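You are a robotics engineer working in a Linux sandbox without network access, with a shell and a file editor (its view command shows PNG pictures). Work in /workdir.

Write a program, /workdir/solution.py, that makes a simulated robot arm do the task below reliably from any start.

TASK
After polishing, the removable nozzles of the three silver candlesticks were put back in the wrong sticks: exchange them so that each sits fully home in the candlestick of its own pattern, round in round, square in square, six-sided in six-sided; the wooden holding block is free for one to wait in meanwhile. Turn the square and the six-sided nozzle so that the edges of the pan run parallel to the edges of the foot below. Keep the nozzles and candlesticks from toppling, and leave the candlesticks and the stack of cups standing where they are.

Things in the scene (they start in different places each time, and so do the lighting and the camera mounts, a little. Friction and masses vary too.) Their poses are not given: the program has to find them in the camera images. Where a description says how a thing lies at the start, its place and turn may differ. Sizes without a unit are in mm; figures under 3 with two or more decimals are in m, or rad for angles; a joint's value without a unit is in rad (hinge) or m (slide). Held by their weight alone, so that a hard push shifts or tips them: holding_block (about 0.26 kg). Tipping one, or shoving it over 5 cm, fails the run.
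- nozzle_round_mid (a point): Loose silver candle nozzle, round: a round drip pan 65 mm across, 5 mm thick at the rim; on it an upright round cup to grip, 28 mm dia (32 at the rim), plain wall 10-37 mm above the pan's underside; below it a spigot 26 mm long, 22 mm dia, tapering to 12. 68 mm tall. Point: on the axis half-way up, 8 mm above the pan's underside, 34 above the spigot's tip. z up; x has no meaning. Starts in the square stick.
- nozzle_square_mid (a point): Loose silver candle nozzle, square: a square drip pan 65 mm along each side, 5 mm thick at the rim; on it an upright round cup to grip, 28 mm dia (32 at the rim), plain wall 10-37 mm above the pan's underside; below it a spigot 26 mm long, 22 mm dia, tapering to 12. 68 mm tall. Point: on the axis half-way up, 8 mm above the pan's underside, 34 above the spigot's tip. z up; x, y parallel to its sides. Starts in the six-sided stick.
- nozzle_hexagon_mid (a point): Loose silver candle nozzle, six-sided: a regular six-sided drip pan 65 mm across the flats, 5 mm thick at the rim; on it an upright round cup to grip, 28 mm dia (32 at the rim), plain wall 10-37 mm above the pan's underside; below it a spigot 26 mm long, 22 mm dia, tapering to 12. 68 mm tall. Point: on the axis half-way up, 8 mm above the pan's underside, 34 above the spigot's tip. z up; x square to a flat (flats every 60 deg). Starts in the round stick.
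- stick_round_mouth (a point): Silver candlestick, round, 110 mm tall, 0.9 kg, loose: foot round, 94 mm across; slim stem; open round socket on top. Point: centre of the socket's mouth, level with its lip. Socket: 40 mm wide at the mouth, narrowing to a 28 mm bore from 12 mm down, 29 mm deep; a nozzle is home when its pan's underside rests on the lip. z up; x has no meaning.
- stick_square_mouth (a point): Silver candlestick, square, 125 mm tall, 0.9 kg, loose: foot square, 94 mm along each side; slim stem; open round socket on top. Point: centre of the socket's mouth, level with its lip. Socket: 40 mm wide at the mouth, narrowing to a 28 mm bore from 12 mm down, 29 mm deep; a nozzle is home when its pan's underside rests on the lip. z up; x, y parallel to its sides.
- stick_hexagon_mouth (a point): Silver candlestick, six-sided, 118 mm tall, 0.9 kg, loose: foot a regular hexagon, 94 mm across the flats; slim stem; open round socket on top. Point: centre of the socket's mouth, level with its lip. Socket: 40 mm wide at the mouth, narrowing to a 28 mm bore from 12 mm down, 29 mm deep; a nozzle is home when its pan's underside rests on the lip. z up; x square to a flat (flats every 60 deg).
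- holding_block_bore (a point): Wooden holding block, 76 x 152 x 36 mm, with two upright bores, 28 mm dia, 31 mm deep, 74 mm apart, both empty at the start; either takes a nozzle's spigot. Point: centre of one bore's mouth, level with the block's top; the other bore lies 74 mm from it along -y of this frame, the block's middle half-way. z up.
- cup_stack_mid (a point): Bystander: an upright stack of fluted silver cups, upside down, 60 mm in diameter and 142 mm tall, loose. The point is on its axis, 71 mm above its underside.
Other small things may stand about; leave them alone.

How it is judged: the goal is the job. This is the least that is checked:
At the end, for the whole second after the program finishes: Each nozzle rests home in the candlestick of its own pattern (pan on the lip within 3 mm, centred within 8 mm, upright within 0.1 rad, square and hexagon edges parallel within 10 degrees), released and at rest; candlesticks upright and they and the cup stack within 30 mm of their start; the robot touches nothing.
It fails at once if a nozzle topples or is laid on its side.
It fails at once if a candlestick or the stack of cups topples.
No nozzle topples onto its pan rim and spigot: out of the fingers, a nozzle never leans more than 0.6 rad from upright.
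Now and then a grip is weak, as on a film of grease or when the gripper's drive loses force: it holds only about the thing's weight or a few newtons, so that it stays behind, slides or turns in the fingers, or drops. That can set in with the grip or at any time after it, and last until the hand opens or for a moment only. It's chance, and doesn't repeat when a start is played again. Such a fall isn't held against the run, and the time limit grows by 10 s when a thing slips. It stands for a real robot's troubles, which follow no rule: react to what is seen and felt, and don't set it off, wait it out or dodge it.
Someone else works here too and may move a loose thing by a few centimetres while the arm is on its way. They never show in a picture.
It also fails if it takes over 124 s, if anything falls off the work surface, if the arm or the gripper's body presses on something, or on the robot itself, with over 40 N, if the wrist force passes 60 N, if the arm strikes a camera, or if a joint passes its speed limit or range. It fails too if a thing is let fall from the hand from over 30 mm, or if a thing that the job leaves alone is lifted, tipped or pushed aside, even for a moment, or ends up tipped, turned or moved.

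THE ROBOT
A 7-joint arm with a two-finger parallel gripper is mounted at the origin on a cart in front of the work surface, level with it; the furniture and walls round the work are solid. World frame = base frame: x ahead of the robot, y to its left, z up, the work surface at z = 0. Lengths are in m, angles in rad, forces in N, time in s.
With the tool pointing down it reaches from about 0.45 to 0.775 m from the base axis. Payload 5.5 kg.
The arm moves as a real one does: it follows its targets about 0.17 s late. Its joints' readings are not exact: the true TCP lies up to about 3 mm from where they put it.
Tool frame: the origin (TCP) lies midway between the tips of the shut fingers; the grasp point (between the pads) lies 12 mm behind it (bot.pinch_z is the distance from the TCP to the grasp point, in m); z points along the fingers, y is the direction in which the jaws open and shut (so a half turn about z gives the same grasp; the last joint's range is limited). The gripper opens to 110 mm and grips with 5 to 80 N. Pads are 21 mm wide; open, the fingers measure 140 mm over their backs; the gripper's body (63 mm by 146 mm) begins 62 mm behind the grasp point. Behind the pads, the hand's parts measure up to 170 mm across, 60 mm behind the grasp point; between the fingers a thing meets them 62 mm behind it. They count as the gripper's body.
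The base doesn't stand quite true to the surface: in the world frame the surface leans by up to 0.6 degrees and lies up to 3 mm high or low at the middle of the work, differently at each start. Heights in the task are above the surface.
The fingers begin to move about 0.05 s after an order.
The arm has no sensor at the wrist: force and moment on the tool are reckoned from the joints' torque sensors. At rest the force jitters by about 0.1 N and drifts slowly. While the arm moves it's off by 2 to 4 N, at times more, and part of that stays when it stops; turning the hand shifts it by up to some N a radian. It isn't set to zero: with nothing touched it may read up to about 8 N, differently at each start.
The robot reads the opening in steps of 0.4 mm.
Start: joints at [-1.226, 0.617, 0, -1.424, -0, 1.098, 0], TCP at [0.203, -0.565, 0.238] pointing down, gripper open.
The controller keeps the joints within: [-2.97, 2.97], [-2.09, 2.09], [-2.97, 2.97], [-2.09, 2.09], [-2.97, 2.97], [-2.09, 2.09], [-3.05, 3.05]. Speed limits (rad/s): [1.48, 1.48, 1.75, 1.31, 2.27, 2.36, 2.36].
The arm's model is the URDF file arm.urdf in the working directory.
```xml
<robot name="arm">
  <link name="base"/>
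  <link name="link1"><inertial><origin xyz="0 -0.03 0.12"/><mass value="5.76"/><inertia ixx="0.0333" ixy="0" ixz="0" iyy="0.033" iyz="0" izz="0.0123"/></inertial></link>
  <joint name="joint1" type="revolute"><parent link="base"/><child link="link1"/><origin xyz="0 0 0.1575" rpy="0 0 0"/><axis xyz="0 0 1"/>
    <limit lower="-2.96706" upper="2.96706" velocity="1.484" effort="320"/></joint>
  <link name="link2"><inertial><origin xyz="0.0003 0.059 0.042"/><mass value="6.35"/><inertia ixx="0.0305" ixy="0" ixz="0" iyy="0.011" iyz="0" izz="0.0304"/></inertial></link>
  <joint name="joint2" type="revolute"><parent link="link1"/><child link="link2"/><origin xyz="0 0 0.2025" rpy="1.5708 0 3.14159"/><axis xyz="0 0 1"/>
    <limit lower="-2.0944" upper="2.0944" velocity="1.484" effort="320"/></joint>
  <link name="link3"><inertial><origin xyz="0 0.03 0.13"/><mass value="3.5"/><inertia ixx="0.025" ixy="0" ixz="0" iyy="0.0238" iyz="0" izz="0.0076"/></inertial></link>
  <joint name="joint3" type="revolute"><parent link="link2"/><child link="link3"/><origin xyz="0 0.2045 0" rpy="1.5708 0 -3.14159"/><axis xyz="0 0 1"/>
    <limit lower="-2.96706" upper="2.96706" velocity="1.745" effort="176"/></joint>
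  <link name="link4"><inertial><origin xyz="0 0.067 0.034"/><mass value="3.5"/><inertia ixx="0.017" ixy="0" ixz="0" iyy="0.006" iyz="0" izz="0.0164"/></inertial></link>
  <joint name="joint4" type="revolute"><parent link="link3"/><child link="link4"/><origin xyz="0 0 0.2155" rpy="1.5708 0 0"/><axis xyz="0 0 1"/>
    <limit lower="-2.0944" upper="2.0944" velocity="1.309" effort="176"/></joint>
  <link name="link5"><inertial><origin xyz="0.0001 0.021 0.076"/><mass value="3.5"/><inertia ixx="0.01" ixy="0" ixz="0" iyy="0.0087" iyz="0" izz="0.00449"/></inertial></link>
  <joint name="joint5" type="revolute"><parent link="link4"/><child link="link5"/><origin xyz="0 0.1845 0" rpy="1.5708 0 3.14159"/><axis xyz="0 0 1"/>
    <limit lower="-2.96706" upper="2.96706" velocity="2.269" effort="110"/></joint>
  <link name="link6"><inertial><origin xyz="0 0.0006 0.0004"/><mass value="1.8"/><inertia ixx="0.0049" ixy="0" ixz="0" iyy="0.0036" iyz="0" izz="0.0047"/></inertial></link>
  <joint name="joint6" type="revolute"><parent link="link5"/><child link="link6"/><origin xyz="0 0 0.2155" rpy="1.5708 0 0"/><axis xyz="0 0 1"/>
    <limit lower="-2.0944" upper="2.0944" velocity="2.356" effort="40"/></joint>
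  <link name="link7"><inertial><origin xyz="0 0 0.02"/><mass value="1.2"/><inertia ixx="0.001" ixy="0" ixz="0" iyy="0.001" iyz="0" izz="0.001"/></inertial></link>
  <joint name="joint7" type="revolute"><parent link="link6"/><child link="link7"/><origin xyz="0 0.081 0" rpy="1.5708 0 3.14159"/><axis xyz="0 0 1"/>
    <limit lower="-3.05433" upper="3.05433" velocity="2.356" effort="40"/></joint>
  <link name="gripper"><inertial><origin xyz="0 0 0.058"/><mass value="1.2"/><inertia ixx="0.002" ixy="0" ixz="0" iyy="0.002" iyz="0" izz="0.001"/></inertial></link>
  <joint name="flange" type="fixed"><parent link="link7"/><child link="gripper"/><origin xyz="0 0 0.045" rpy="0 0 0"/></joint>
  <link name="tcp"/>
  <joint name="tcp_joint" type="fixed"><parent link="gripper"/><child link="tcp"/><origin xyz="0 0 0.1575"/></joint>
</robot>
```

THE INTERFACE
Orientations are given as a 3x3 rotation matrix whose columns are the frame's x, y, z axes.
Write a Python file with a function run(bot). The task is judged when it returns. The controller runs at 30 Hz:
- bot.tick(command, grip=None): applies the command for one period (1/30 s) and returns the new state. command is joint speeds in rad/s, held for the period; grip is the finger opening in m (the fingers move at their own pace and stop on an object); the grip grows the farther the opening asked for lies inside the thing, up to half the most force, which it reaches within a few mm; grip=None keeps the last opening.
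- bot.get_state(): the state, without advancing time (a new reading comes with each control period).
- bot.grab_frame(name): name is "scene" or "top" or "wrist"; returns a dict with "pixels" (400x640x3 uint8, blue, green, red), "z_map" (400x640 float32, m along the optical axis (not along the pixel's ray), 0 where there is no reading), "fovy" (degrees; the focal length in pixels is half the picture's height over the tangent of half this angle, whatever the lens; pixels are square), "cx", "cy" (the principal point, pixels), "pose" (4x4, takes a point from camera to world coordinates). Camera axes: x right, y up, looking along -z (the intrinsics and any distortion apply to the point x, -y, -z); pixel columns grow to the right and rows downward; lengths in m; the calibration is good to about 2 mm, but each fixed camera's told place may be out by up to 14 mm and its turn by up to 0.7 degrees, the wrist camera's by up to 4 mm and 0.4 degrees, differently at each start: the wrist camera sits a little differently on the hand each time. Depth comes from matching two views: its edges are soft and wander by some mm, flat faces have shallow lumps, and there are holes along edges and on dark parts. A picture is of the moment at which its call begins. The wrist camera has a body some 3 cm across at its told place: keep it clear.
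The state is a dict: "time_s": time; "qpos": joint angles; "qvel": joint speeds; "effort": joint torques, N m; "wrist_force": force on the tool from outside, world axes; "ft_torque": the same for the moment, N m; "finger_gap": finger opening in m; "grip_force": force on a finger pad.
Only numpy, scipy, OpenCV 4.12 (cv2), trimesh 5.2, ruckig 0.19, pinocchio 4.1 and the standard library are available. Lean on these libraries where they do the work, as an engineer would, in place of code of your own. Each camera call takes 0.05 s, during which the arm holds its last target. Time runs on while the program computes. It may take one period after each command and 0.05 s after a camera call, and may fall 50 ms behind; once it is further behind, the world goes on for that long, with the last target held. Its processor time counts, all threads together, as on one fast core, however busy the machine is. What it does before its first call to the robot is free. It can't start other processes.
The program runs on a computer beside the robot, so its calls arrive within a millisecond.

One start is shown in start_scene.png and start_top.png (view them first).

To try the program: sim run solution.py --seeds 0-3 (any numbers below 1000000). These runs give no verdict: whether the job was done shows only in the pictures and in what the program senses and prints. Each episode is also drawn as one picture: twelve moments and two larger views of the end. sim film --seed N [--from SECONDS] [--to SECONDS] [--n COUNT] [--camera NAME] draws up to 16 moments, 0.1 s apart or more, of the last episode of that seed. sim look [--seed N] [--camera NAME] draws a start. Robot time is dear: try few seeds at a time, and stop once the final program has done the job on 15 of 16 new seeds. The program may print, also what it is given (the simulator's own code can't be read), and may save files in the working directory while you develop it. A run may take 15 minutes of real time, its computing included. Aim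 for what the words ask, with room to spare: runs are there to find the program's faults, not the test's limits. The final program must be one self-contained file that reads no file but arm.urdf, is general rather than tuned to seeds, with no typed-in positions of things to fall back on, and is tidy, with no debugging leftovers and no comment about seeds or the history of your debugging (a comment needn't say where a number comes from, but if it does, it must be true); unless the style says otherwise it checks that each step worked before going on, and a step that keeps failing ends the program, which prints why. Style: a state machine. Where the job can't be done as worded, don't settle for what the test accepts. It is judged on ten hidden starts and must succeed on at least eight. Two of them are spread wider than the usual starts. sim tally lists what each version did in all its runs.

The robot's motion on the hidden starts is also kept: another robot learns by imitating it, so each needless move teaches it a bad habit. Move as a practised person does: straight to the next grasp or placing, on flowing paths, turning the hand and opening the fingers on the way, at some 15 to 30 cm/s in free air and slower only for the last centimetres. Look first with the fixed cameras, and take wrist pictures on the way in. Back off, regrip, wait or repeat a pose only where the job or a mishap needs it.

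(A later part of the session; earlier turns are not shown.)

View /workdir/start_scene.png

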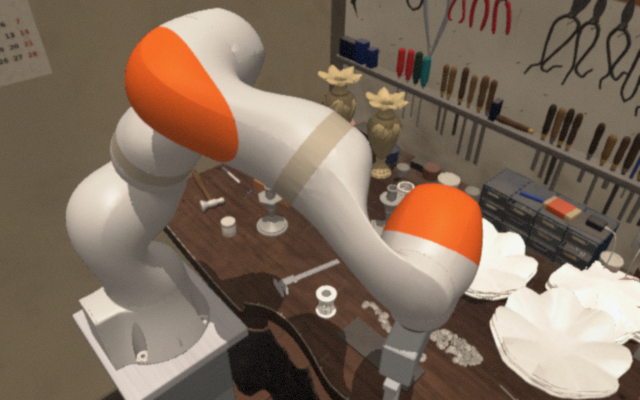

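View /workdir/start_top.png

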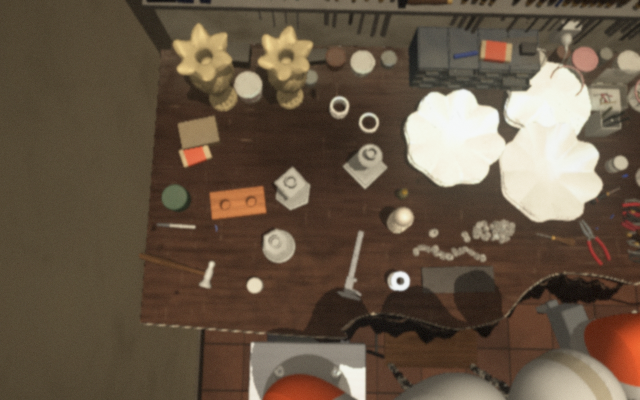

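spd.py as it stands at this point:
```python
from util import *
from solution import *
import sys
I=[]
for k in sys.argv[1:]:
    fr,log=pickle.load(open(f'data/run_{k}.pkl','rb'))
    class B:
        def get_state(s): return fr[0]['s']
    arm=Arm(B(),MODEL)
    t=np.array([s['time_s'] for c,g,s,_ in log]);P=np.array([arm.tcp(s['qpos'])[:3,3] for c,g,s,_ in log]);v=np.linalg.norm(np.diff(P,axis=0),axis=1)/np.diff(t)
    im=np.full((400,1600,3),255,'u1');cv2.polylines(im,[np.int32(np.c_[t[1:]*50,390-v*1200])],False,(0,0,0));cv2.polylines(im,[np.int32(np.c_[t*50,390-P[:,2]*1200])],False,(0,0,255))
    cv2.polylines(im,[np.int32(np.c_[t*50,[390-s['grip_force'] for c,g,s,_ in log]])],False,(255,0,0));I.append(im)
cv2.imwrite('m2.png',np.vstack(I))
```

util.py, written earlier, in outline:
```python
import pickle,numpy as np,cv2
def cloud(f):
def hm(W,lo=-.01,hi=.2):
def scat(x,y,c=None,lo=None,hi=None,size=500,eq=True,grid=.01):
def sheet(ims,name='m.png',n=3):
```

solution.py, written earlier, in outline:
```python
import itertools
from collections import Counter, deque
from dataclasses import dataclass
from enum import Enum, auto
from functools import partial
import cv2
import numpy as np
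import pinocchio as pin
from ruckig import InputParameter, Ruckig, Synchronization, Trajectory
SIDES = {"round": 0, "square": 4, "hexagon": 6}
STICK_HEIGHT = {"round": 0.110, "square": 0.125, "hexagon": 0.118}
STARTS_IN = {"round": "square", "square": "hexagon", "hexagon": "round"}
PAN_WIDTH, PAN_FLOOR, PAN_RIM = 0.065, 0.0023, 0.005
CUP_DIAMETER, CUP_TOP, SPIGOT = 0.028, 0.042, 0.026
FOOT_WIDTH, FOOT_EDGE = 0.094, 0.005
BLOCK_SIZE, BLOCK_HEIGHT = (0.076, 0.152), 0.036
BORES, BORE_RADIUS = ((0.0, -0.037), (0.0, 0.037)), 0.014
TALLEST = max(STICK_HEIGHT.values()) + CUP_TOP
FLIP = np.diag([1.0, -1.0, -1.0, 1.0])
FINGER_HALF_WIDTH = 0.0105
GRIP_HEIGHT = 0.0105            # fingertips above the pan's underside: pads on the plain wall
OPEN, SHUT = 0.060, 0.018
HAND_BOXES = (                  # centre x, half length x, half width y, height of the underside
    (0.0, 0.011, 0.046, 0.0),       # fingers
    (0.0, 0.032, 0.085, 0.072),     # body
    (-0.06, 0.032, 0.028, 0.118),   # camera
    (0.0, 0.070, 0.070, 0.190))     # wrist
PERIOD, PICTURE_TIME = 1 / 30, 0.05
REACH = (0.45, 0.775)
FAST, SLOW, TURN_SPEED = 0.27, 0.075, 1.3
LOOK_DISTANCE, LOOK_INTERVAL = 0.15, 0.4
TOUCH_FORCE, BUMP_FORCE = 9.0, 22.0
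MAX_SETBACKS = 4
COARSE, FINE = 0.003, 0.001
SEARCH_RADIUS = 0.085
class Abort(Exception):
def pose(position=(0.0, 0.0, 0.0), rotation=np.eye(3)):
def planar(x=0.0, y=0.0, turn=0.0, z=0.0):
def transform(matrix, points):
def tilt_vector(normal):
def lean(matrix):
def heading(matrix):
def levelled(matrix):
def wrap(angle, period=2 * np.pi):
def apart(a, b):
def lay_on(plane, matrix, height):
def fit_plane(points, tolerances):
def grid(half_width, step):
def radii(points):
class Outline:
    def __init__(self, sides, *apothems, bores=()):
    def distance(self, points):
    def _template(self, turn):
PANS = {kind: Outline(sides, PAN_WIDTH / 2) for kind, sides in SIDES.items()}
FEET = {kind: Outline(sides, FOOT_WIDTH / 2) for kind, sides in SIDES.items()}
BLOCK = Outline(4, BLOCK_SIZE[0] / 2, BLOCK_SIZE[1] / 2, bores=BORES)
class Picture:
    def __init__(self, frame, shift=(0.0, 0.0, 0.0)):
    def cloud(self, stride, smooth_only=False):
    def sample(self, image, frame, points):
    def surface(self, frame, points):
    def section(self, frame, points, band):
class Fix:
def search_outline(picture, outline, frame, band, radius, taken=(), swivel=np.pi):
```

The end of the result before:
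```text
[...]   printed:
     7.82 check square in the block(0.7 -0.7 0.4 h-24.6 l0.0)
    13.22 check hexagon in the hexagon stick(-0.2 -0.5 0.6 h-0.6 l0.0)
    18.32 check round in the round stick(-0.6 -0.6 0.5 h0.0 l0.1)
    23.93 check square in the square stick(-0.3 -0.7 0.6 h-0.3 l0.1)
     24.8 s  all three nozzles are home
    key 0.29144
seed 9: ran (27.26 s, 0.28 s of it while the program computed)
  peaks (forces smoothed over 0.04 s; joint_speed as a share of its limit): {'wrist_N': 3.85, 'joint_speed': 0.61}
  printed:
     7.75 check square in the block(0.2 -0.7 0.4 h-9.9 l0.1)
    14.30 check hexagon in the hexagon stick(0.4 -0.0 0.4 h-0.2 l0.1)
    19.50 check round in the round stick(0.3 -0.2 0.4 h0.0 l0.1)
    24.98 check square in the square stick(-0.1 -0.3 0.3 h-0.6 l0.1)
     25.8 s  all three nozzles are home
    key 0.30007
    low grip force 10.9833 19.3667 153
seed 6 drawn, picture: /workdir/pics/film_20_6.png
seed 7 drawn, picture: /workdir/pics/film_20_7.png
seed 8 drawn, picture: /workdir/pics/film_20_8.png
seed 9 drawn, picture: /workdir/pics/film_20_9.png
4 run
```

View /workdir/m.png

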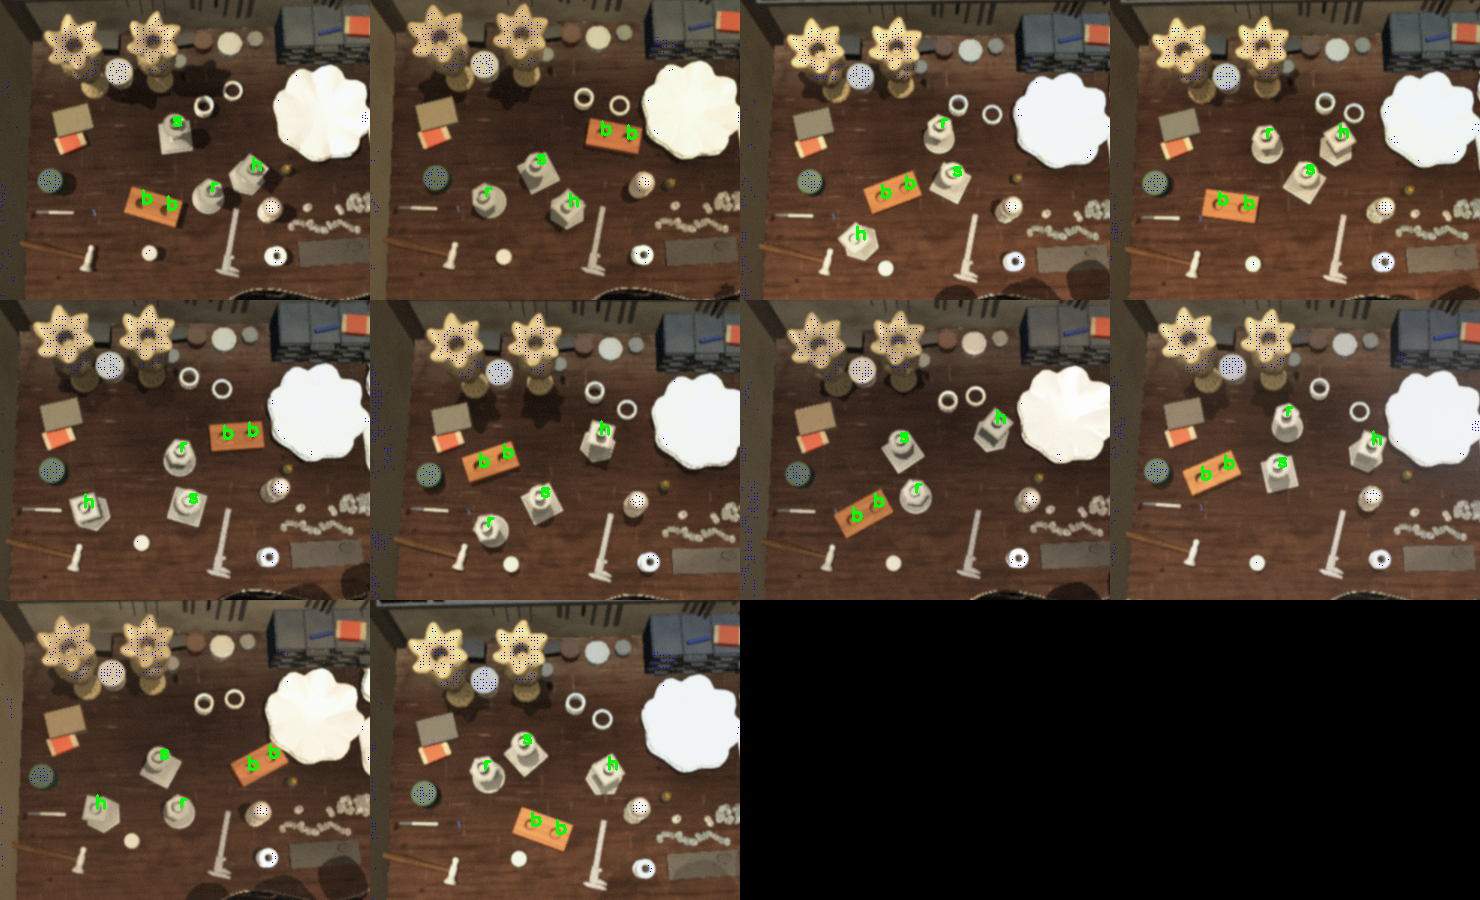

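```bash
cd /workdir; python spd.py 0.30227 0.29972 0.29144 0.30007; cat data/run_0.30007.txt; grep -A8 "^10.*lift" data/run_0.29972.txt; python -c "
from util import *
for k in ('0.30007','0.29972'):
  fr,log=load(k);print([(round(s['time_s'],1),round(s['grip_force'],1),round(s['finger_gap']*1e3,1)) for c,g,s,t in log if t in('lift','carry') and s['grip_force']<25][::4])"
```

View /workdir/m2.png

View /workdir/pics/film_20_9.png

```text
 0.00 survey 
 0.00 plan square->the block
      2.97 #2 watch_nozzle True (669.2 -110.3 117.3 h-15.2 l0.4) hand(632.3 -230.0 237.5 h160.0 l0.0)
      3.38 #3 watch_nozzle True (669.9 -110.4 118.0 h-14.2 l0.6) hand(669.5 -133.1 235.9 h168.1 l0.0)
      3.63 #4 watch_nozzle True (670.2 -109.8 118.0 h-14.8 l0.7) hand(671.9 -109.6 210.2 h170.3 l0.0)
 0.00 reach (670.2 -109.8 129.2 h171.5 l0.0) F2.2 crowd 0.0
 4.57 grip 
 4.77 lift  held(0.0 0.0 -10.5 h173.7 l0.0) gap 27.7 f 40
      6.08 #5 watch_seat True (623.6 168.0 34.0 h19.8 l0.5) hand(660.5 37.2 225.4 h-175.9 l0.0) held(0.1 0.2 -10.6 h173.9 l0.6)
      6.57 #6 watch_seat True (624.4 169.2 34.6 h19.8 l0.5) hand(632.3 149.7 179.1 h-166.6 l0.0) held(0.2 0.1 -10.5 h174.0 l0.6)
      6.75 #7 watch_seat True (624.4 169.9 34.7 h19.9 l0.4) hand(625.8 165.3 133.4 h-164.8 l0.0) held(0.0 0.3 -10.5 h174.4 l0.6)
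 5.03 carry (624.2 170.2 46.5 h-164.3 l0.0) F0.7 crowd 0.0 held(0.0 0.3 -10.5 h174.4 l0.6) gap 27.7 f 40
 7.62 release 
      7.97 #8 watch_nozzle True (624.7 170.2 35.3 h10.0 l0.5) hand(624.3 170.2 45.9 h-164.3 l0.0)
 7.75 check square in the block(0.2 -0.7 0.4 h-9.9 l0.1)
 7.97 plan hexagon->the hexagon stick
      8.95 #9 watch_nozzle False (411.4 195.3 109.1 h12.0 l0.4) hand(566.3 187.2 199.3 h-161.2 l0.0)
      9.23 #10 watch_nozzle True (412.0 196.5 109.8 h9.3 l0.5) hand(495.7 199.5 202.1 h-157.7 l0.0)
      9.65 #11 watch_nozzle True (411.1 196.4 110.0 h10.4 l0.5) hand(419.2 194.2 194.8 h-154.8 l0.0)
 7.97 reach (411.1 196.4 121.4 h-153.9 l0.0) F0.8 crowd 0.0
10.58 grip 
10.78 lift  held(0.0 0.0 -10.5 h164.3 l0.0) gap 28.0 f 9
      12.77 #12 watch_seat True (670.8 -109.6 118.4 h-47.7 l0.6) hand(611.4 15.5 225.6 h165.6 l0.0) held(-0.1 0.1 -11.6 h164.2 l0.2)
      13.18 #13 watch_seat True (670.3 -109.8 117.8 h-47.8 l0.6) hand(657.3 -76.7 217.9 h152.7 l0.0) held(-0.1 0.1 -11.7 h164.0 l0.3)
      13.30 #14 watch_seat True (670.3 -109.8 117.7 h-47.7 l0.7) hand(664.5 -95.8 203.8 h150.2 l0.0) held(-0.1 0.3 -11.6 h164.0 l0.4)
11.05 carry (670.3 -109.6 130.5 h148.2 l0.0) F1.5 crowd 0.0 held(-0.1 0.3 -11.6 h164.0 l0.4) gap 28.0 f 9
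14.17 release 
      14.52 #15 watch_nozzle True (670.4 -109.9 118.1 h-47.9 l0.8) hand(670.3 -109.6 129.9 h148.2 l0.0)
14.30 check hexagon in the hexagon stick(0.4 -0.0 0.4 h-0.2 l0.1)
14.52 plan round->the round stick
      15.40 #16 watch_nozzle False (493.3 56.1 125.4 h28.2 l0.3) hand(600.7 -26.5 201.9 h155.0 l0.0)
      15.68 #17 watch_nozzle True (492.2 53.9 124.8 h28.4 l0.6) hand(547.4 19.9 202.1 h159.6 l0.0)
14.52 reach (492.2 53.9 136.2 h164.0 l0.0) F1.0 crowd 0.0
16.78 grip 
16.98 lift  held(0.0 0.0 -10.5 h-135.6 l0.0) gap 28.0 f 23
      17.83 #18 watch_seat True (410.5 196.1 108.9 h12.0 l0.5) hand(480.7 74.3 214.8 h168.1 l0.0) held(0.4 0.0 -10.4 h-135.6 l0.2)
      18.25 #19 watch_seat True (410.9 195.7 109.4 h12.0 l0.5) hand(443.2 157.8 223.8 h176.3 l0.0) held(0.5 0.3 -10.4 h-135.6 l0.3)
      18.50 #20 watch_seat True (410.9 196.9 109.6 h12.0 l0.4) hand(420.6 189.7 198.0 h-178.9 l0.0) held(0.5 0.1 -10.3 h-135.6 l0.2)
17.25 carry (411.4 197.0 121.2 h-176.6 l0.0) F1.3 crowd 0.0 held(0.5 0.1 -10.3 h-135.6 l0.2) gap 28.0 f 22
19.37 release 
      19.72 #21 watch_nozzle True (411.0 196.8 110.2 h12.0 l0.5) hand(411.4 197.1 120.5 h-176.6 l0.0)
19.50 check round in the round stick(0.3 -0.2 0.4 h0.0 l0.1)
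19.72 plan square->the square stick
      20.53 #22 watch_nozzle True (623.6 170.0 35.8 h10.5 l0.3) hand(493.1 195.3 201.1 h179.4 l0.0)
      21.02 #23 watch_nozzle True (624.6 169.3 35.4 h10.7 l0.6) hand(605.3 177.4 157.5 h174.4 l0.0)
      21.13 #24 watch_nozzle True (624.6 169.7 35.3 h9.8 l0.5) hand(617.4 172.8 130.9 h173.6 l0.0)
19.72 reach (624.5 169.7 46.5 h173.0 l0.0) F0.7 crowd 0.0
22.07 grip 
22.27 lift  held(0.0 0.0 -10.5 h-163.2 l0.0) gap 27.7 f 40
      23.45 #25 watch_seat True (493.7 54.1 124.9 h28.1 l0.5) hand(599.8 142.4 216.5 h176.9 l0.0) held(0.6 0.0 -10.6 h-163.3 l0.4)
      23.87 #26 watch_seat True (492.7 55.1 124.7 h28.1 l0.5) hand(523.7 77.6 220.7 h-173.2 l0.0) held(0.6 -0.0 -10.6 h-163.3 l0.5)
      23.98 #27 watch_seat True (492.7 54.6 124.7 h28.1 l0.4) hand(507.3 65.2 208.9 h-171.0 l0.0) held(0.4 0.4 -10.7 h-162.8 l0.5)
22.53 carry (493.0 55.0 136.7 h-169.1 l0.0) F1.6 crowd 0.0 held(0.4 0.4 -10.7 h-162.8 l0.5) gap 27.7 f 40
24.85 release 
      25.20 #28 watch_nozzle True (492.6 54.9 125.2 h27.5 l0.5) hand(493.0 55.0 136.1 h-169.1 l0.0)
24.98 check square in the square stick(-0.1 -0.3 0.3 h-0.6 l0.1)
25.20 plan 
25.20 withdraw 
10.30 lift  held(0.0 0.0 -10.5 h166.5 l0.0) gap 27.7 f 40
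      10.85 #13 watch_seat True (605.5 -9.9 111.5 h-12.0 l0.2) hand(470.4 -30.4 164.2 h176.8 l0.0) held(-0.5 -0.1 -10.6 h166.5 l0.4)
      11.27 #14 watch_seat True (605.5 -10.9 111.7 h-12.0 l0.2) hand(519.9 -25.5 222.6 h177.6 l0.0) held(-0.4 0.0 -10.7 h166.5 l0.1)
      11.62 #15 watch_seat True (605.5 -11.3 112.2 h-12.0 l0.2) hand(590.4 -16.5 202.1 h178.8 l0.0) held(-0.3 0.1 -12.0 h166.5 l0.5)
10.57 carry (605.2 -11.2 125.7 h179.5 l0.0) F0.6 crowd 0.0 held(-0.3 0.1 -12.0 h166.5 l0.5) gap 27.7 f 40
12.45 release 
      12.80 #16 watch_nozzle True (605.7 -10.9 112.8 h-12.0 l0.3) hand(605.2 -11.2 124.9 h179.5 l0.0)
12.58 check round in the round stick(-0.5 -0.0 0.3 h-0.0 l0.1)
12.80 plan square->the square stick
[(11.0, 16.9, 28.0), (11.1, 8.8, 28.0), (11.2, 8.8, 28.0), (11.4, 8.8, 28.0), (11.5, 8.8, 28.0), (11.7, 8.8, 28.0), (11.8, 8.8, 28.0), (11.9, 8.8, 28.0), (12.1, 8.8, 28.0), (12.2, 8.8, 28.0), (12.3, 8.8, 28.0), (12.4, 8.8, 28.0), (12.6, 8.8, 28.0), (12.8, 8.8, 28.0), (12.9, 8.8, 28.0), (13.0, 8.8, 28.0), (13.2, 8.8, 28.0), (13.4, 8.8, 28.0), (13.5, 8.8, 28.0), (13.7, 8.8, 28.0), (13.8, 8.8, 28.0), (13.9, 8.8, 28.0), (14.1, 8.8, 28.0), (17.2, 23.5, 28.0), (17.4, 22.4, 28.0), (17.5, 22.4, 28.0), (17.6, 22.4, 28.0), (17.8, 22.4, 28.0), (17.9, 22.4, 28.0), (18.1, 22.4, 28.0), (18.2, 22.4, 28.0), (18.4, 22.4, 28.0), (18.6, 22.4, 28.0), (18.7, 22.4, 28.0), (18.8, 22.4, 28.0), (19.0, 22.4, 28.0), (19.1, 22.4, 28.0), (19.2, 22.4, 28.0), (19.4, 22.4, 28.0)]
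[(11.2, 16.8, 28.0), (11.4, 7.1, 28.0), (11.5, 7.1, 28.0), (11.7, 7.1, 28.0)]
```

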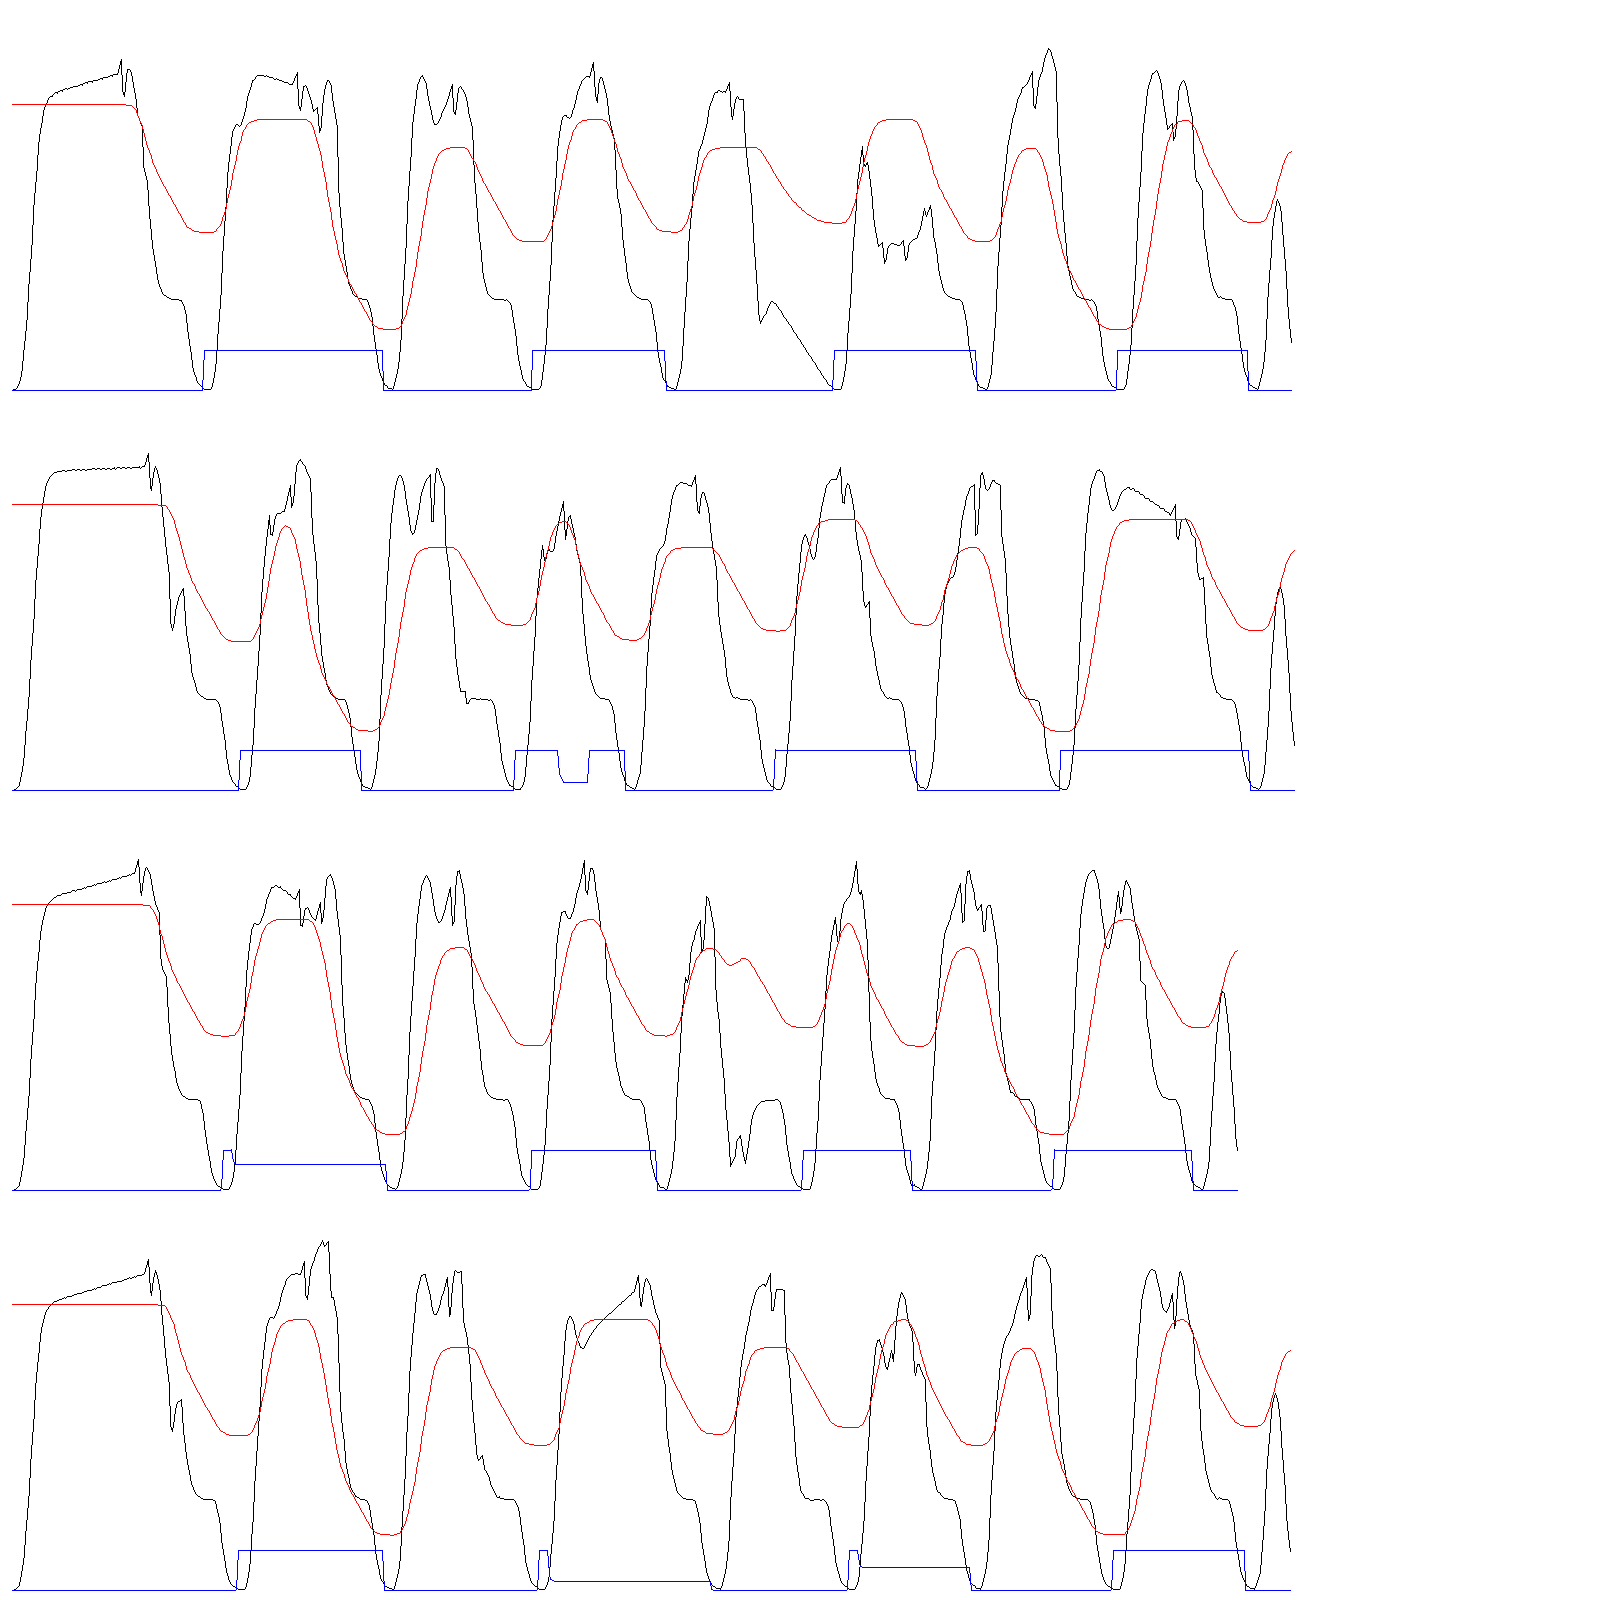

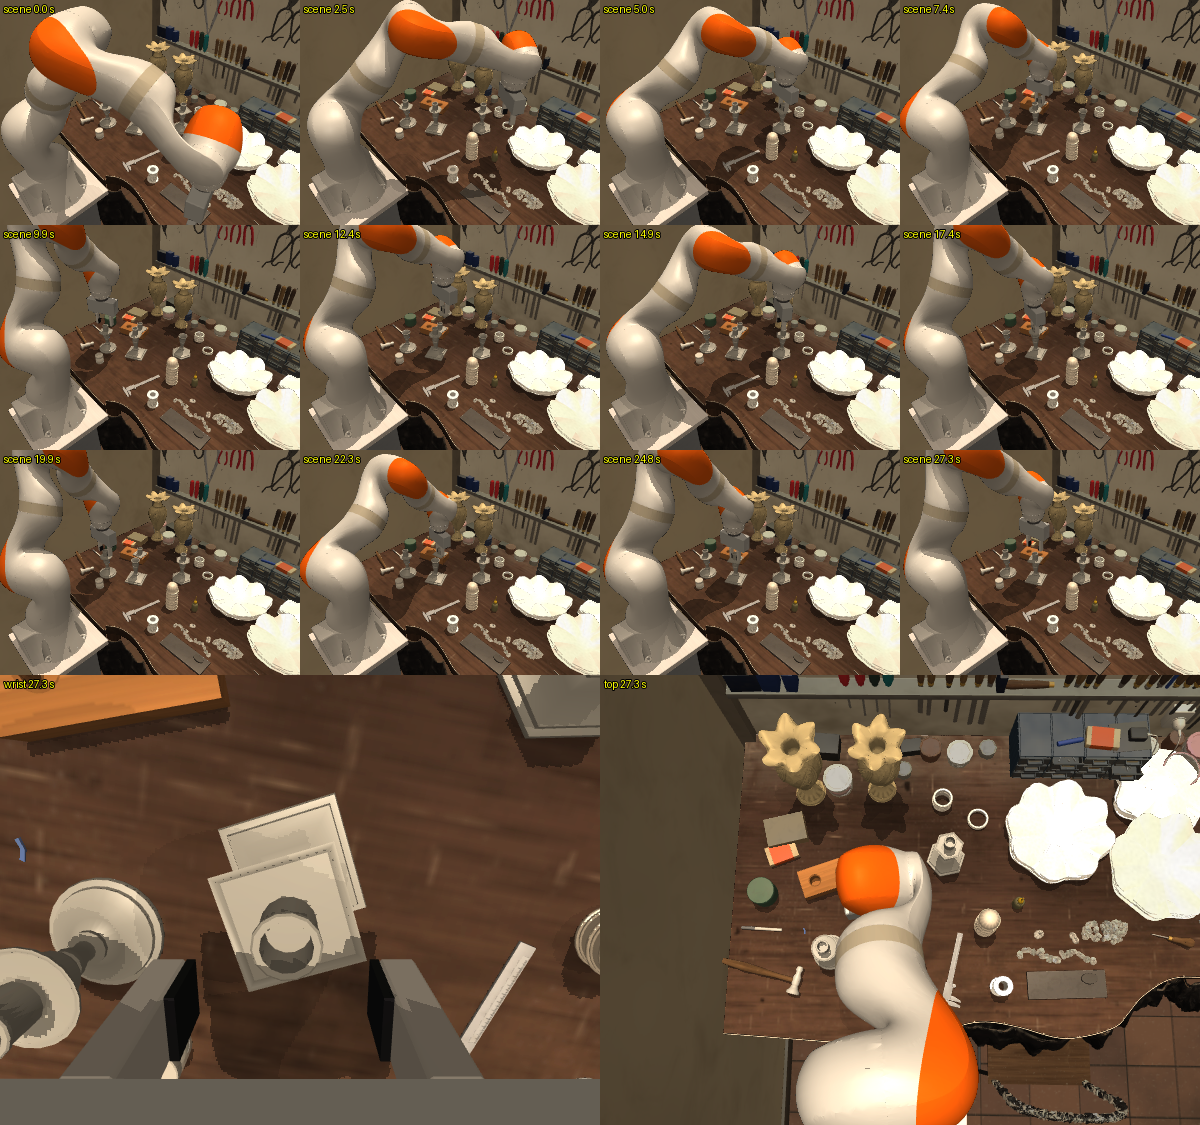

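```bash
cd /workdir; sed -n '/^13.*check/,/^19.*release/p' data/run_0.30227.txt; echo; sed -n '/^13.*check/,/grip/p' data/run_0.29144.txt; python - <<'E'
from solution import *
import numpy as np
rng=np.random.default_rng(0)
for sync in (Synchronization.Phase,Synchronization.Time,Synchronization.No):
  d=[]
  for i in range(2000):
    p=Profile([.202],[.9],[6.]);p.input.synchronization=sync;g=.17+rng.random()*.014;p.aim([g],[FAST],-SLOW)
    while p.position[0]>g: p.advance(PERIOD)
    p.aim([g-.046],[SLOW]);d.append(p.remaining)
  print(sync,np.percentile(d,[0,50,90,99,100]))
E
```

```text
13.39 check hexagon in the hexagon stick(0.6 0.2 0.4 h0.3 l0.1)
13.61 plan round->the round stick
      14.59 #14 watch_nozzle False (565.0 39.7 135.4 h0.0 l0.4) hand(613.9 -86.0 202.0 h120.6 l0.0)
      14.88 #15 watch_nozzle True (568.9 40.4 128.5 h14.4 l0.2) hand(596.5 -19.5 202.0 h125.6 l0.0)
      15.29 #16 watch_nozzle True (569.3 41.3 128.5 h14.4 l0.4) hand(567.9 37.3 199.3 h131.8 l0.0)
13.61 reach (569.2 41.3 139.9 h132.5 l0.0) F1.0 crowd 0.0
16.49 grip 
16.69 lift  held(0.0 0.0 -10.5 h-118.1 l0.0) gap 27.7 f 40
      17.24 #17 watch_seat True (714.1 21.7 112.3 h24.0 l0.3) hand(569.8 41.0 165.8 h132.3 l0.0) held(-0.1 0.0 -10.6 h-118.1 l0.3)
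      17.66 #18 watch_seat True (714.5 21.4 112.3 h24.0 l0.3) hand(603.3 37.0 222.7 h117.6 l0.0) held(0.0 -0.0 -10.4 h-118.1 l0.8)
      18.07 #19 watch_seat True (715.0 21.1 112.5 h24.0 l0.2) hand(652.4 31.9 225.5 h87.2 l0.0) held(0.1 0.1 -10.5 h-118.1 l0.5)
      18.49 #20 watch_seat True (715.5 20.5 112.4 h24.0 l0.2) hand(701.6 25.3 217.9 h60.0 l0.0) held(0.0 -0.0 -10.5 h-118.1 l0.5)
      18.61 #21 watch_seat True (715.5 20.4 112.4 h24.0 l0.2) hand(710.3 23.0 203.0 h56.8 l0.0) held(-0.2 0.0 -10.6 h-118.1 l0.5)
16.96 carry (715.6 20.6 124.4 h55.1 l0.0) F2.8 crowd 0.0 held(-0.2 0.0 -10.6 h-118.1 l0.5) gap 27.7 f 40
19.48 release 

13.22 check hexagon in the hexagon stick(-0.2 -0.5 0.6 h-0.6 l0.0)
13.43 plan round->the round stick
      13.72 #15 watch_nozzle False (562.0 -44.8 131.9 h0.0 l0.2) hand(663.6 -133.7 146.2 h143.2 l0.0)
      14.00 #16 watch_nozzle False (562.0 -44.8 131.9 h0.0 l0.2) hand(645.2 -114.8 190.9 h144.5 l0.0)
      14.28 #17 watch_nozzle True (562.7 -36.7 124.7 h-34.1 l0.6) hand(596.8 -75.7 201.7 h147.0 l0.0)
      14.70 #18 watch_nozzle True (562.9 -36.5 124.9 h-34.1 l0.6) hand(562.8 -45.4 186.8 h149.9 l0.0)
13.43 reach (562.8 -36.5 136.1 h150.1 l0.0) F1.1 crowd 0.0
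15.87 grip 
Synchronization.Phase [0.69181171 0.70722862 0.72231773 1.20091535 1.22455202]
Synchronization.Time [0.69181519 0.70741701 0.72287432 1.21014492 1.2266203 ]
Synchronization.No [0.6918217  0.70722739 0.72269022 1.21076729 1.22583686]
```

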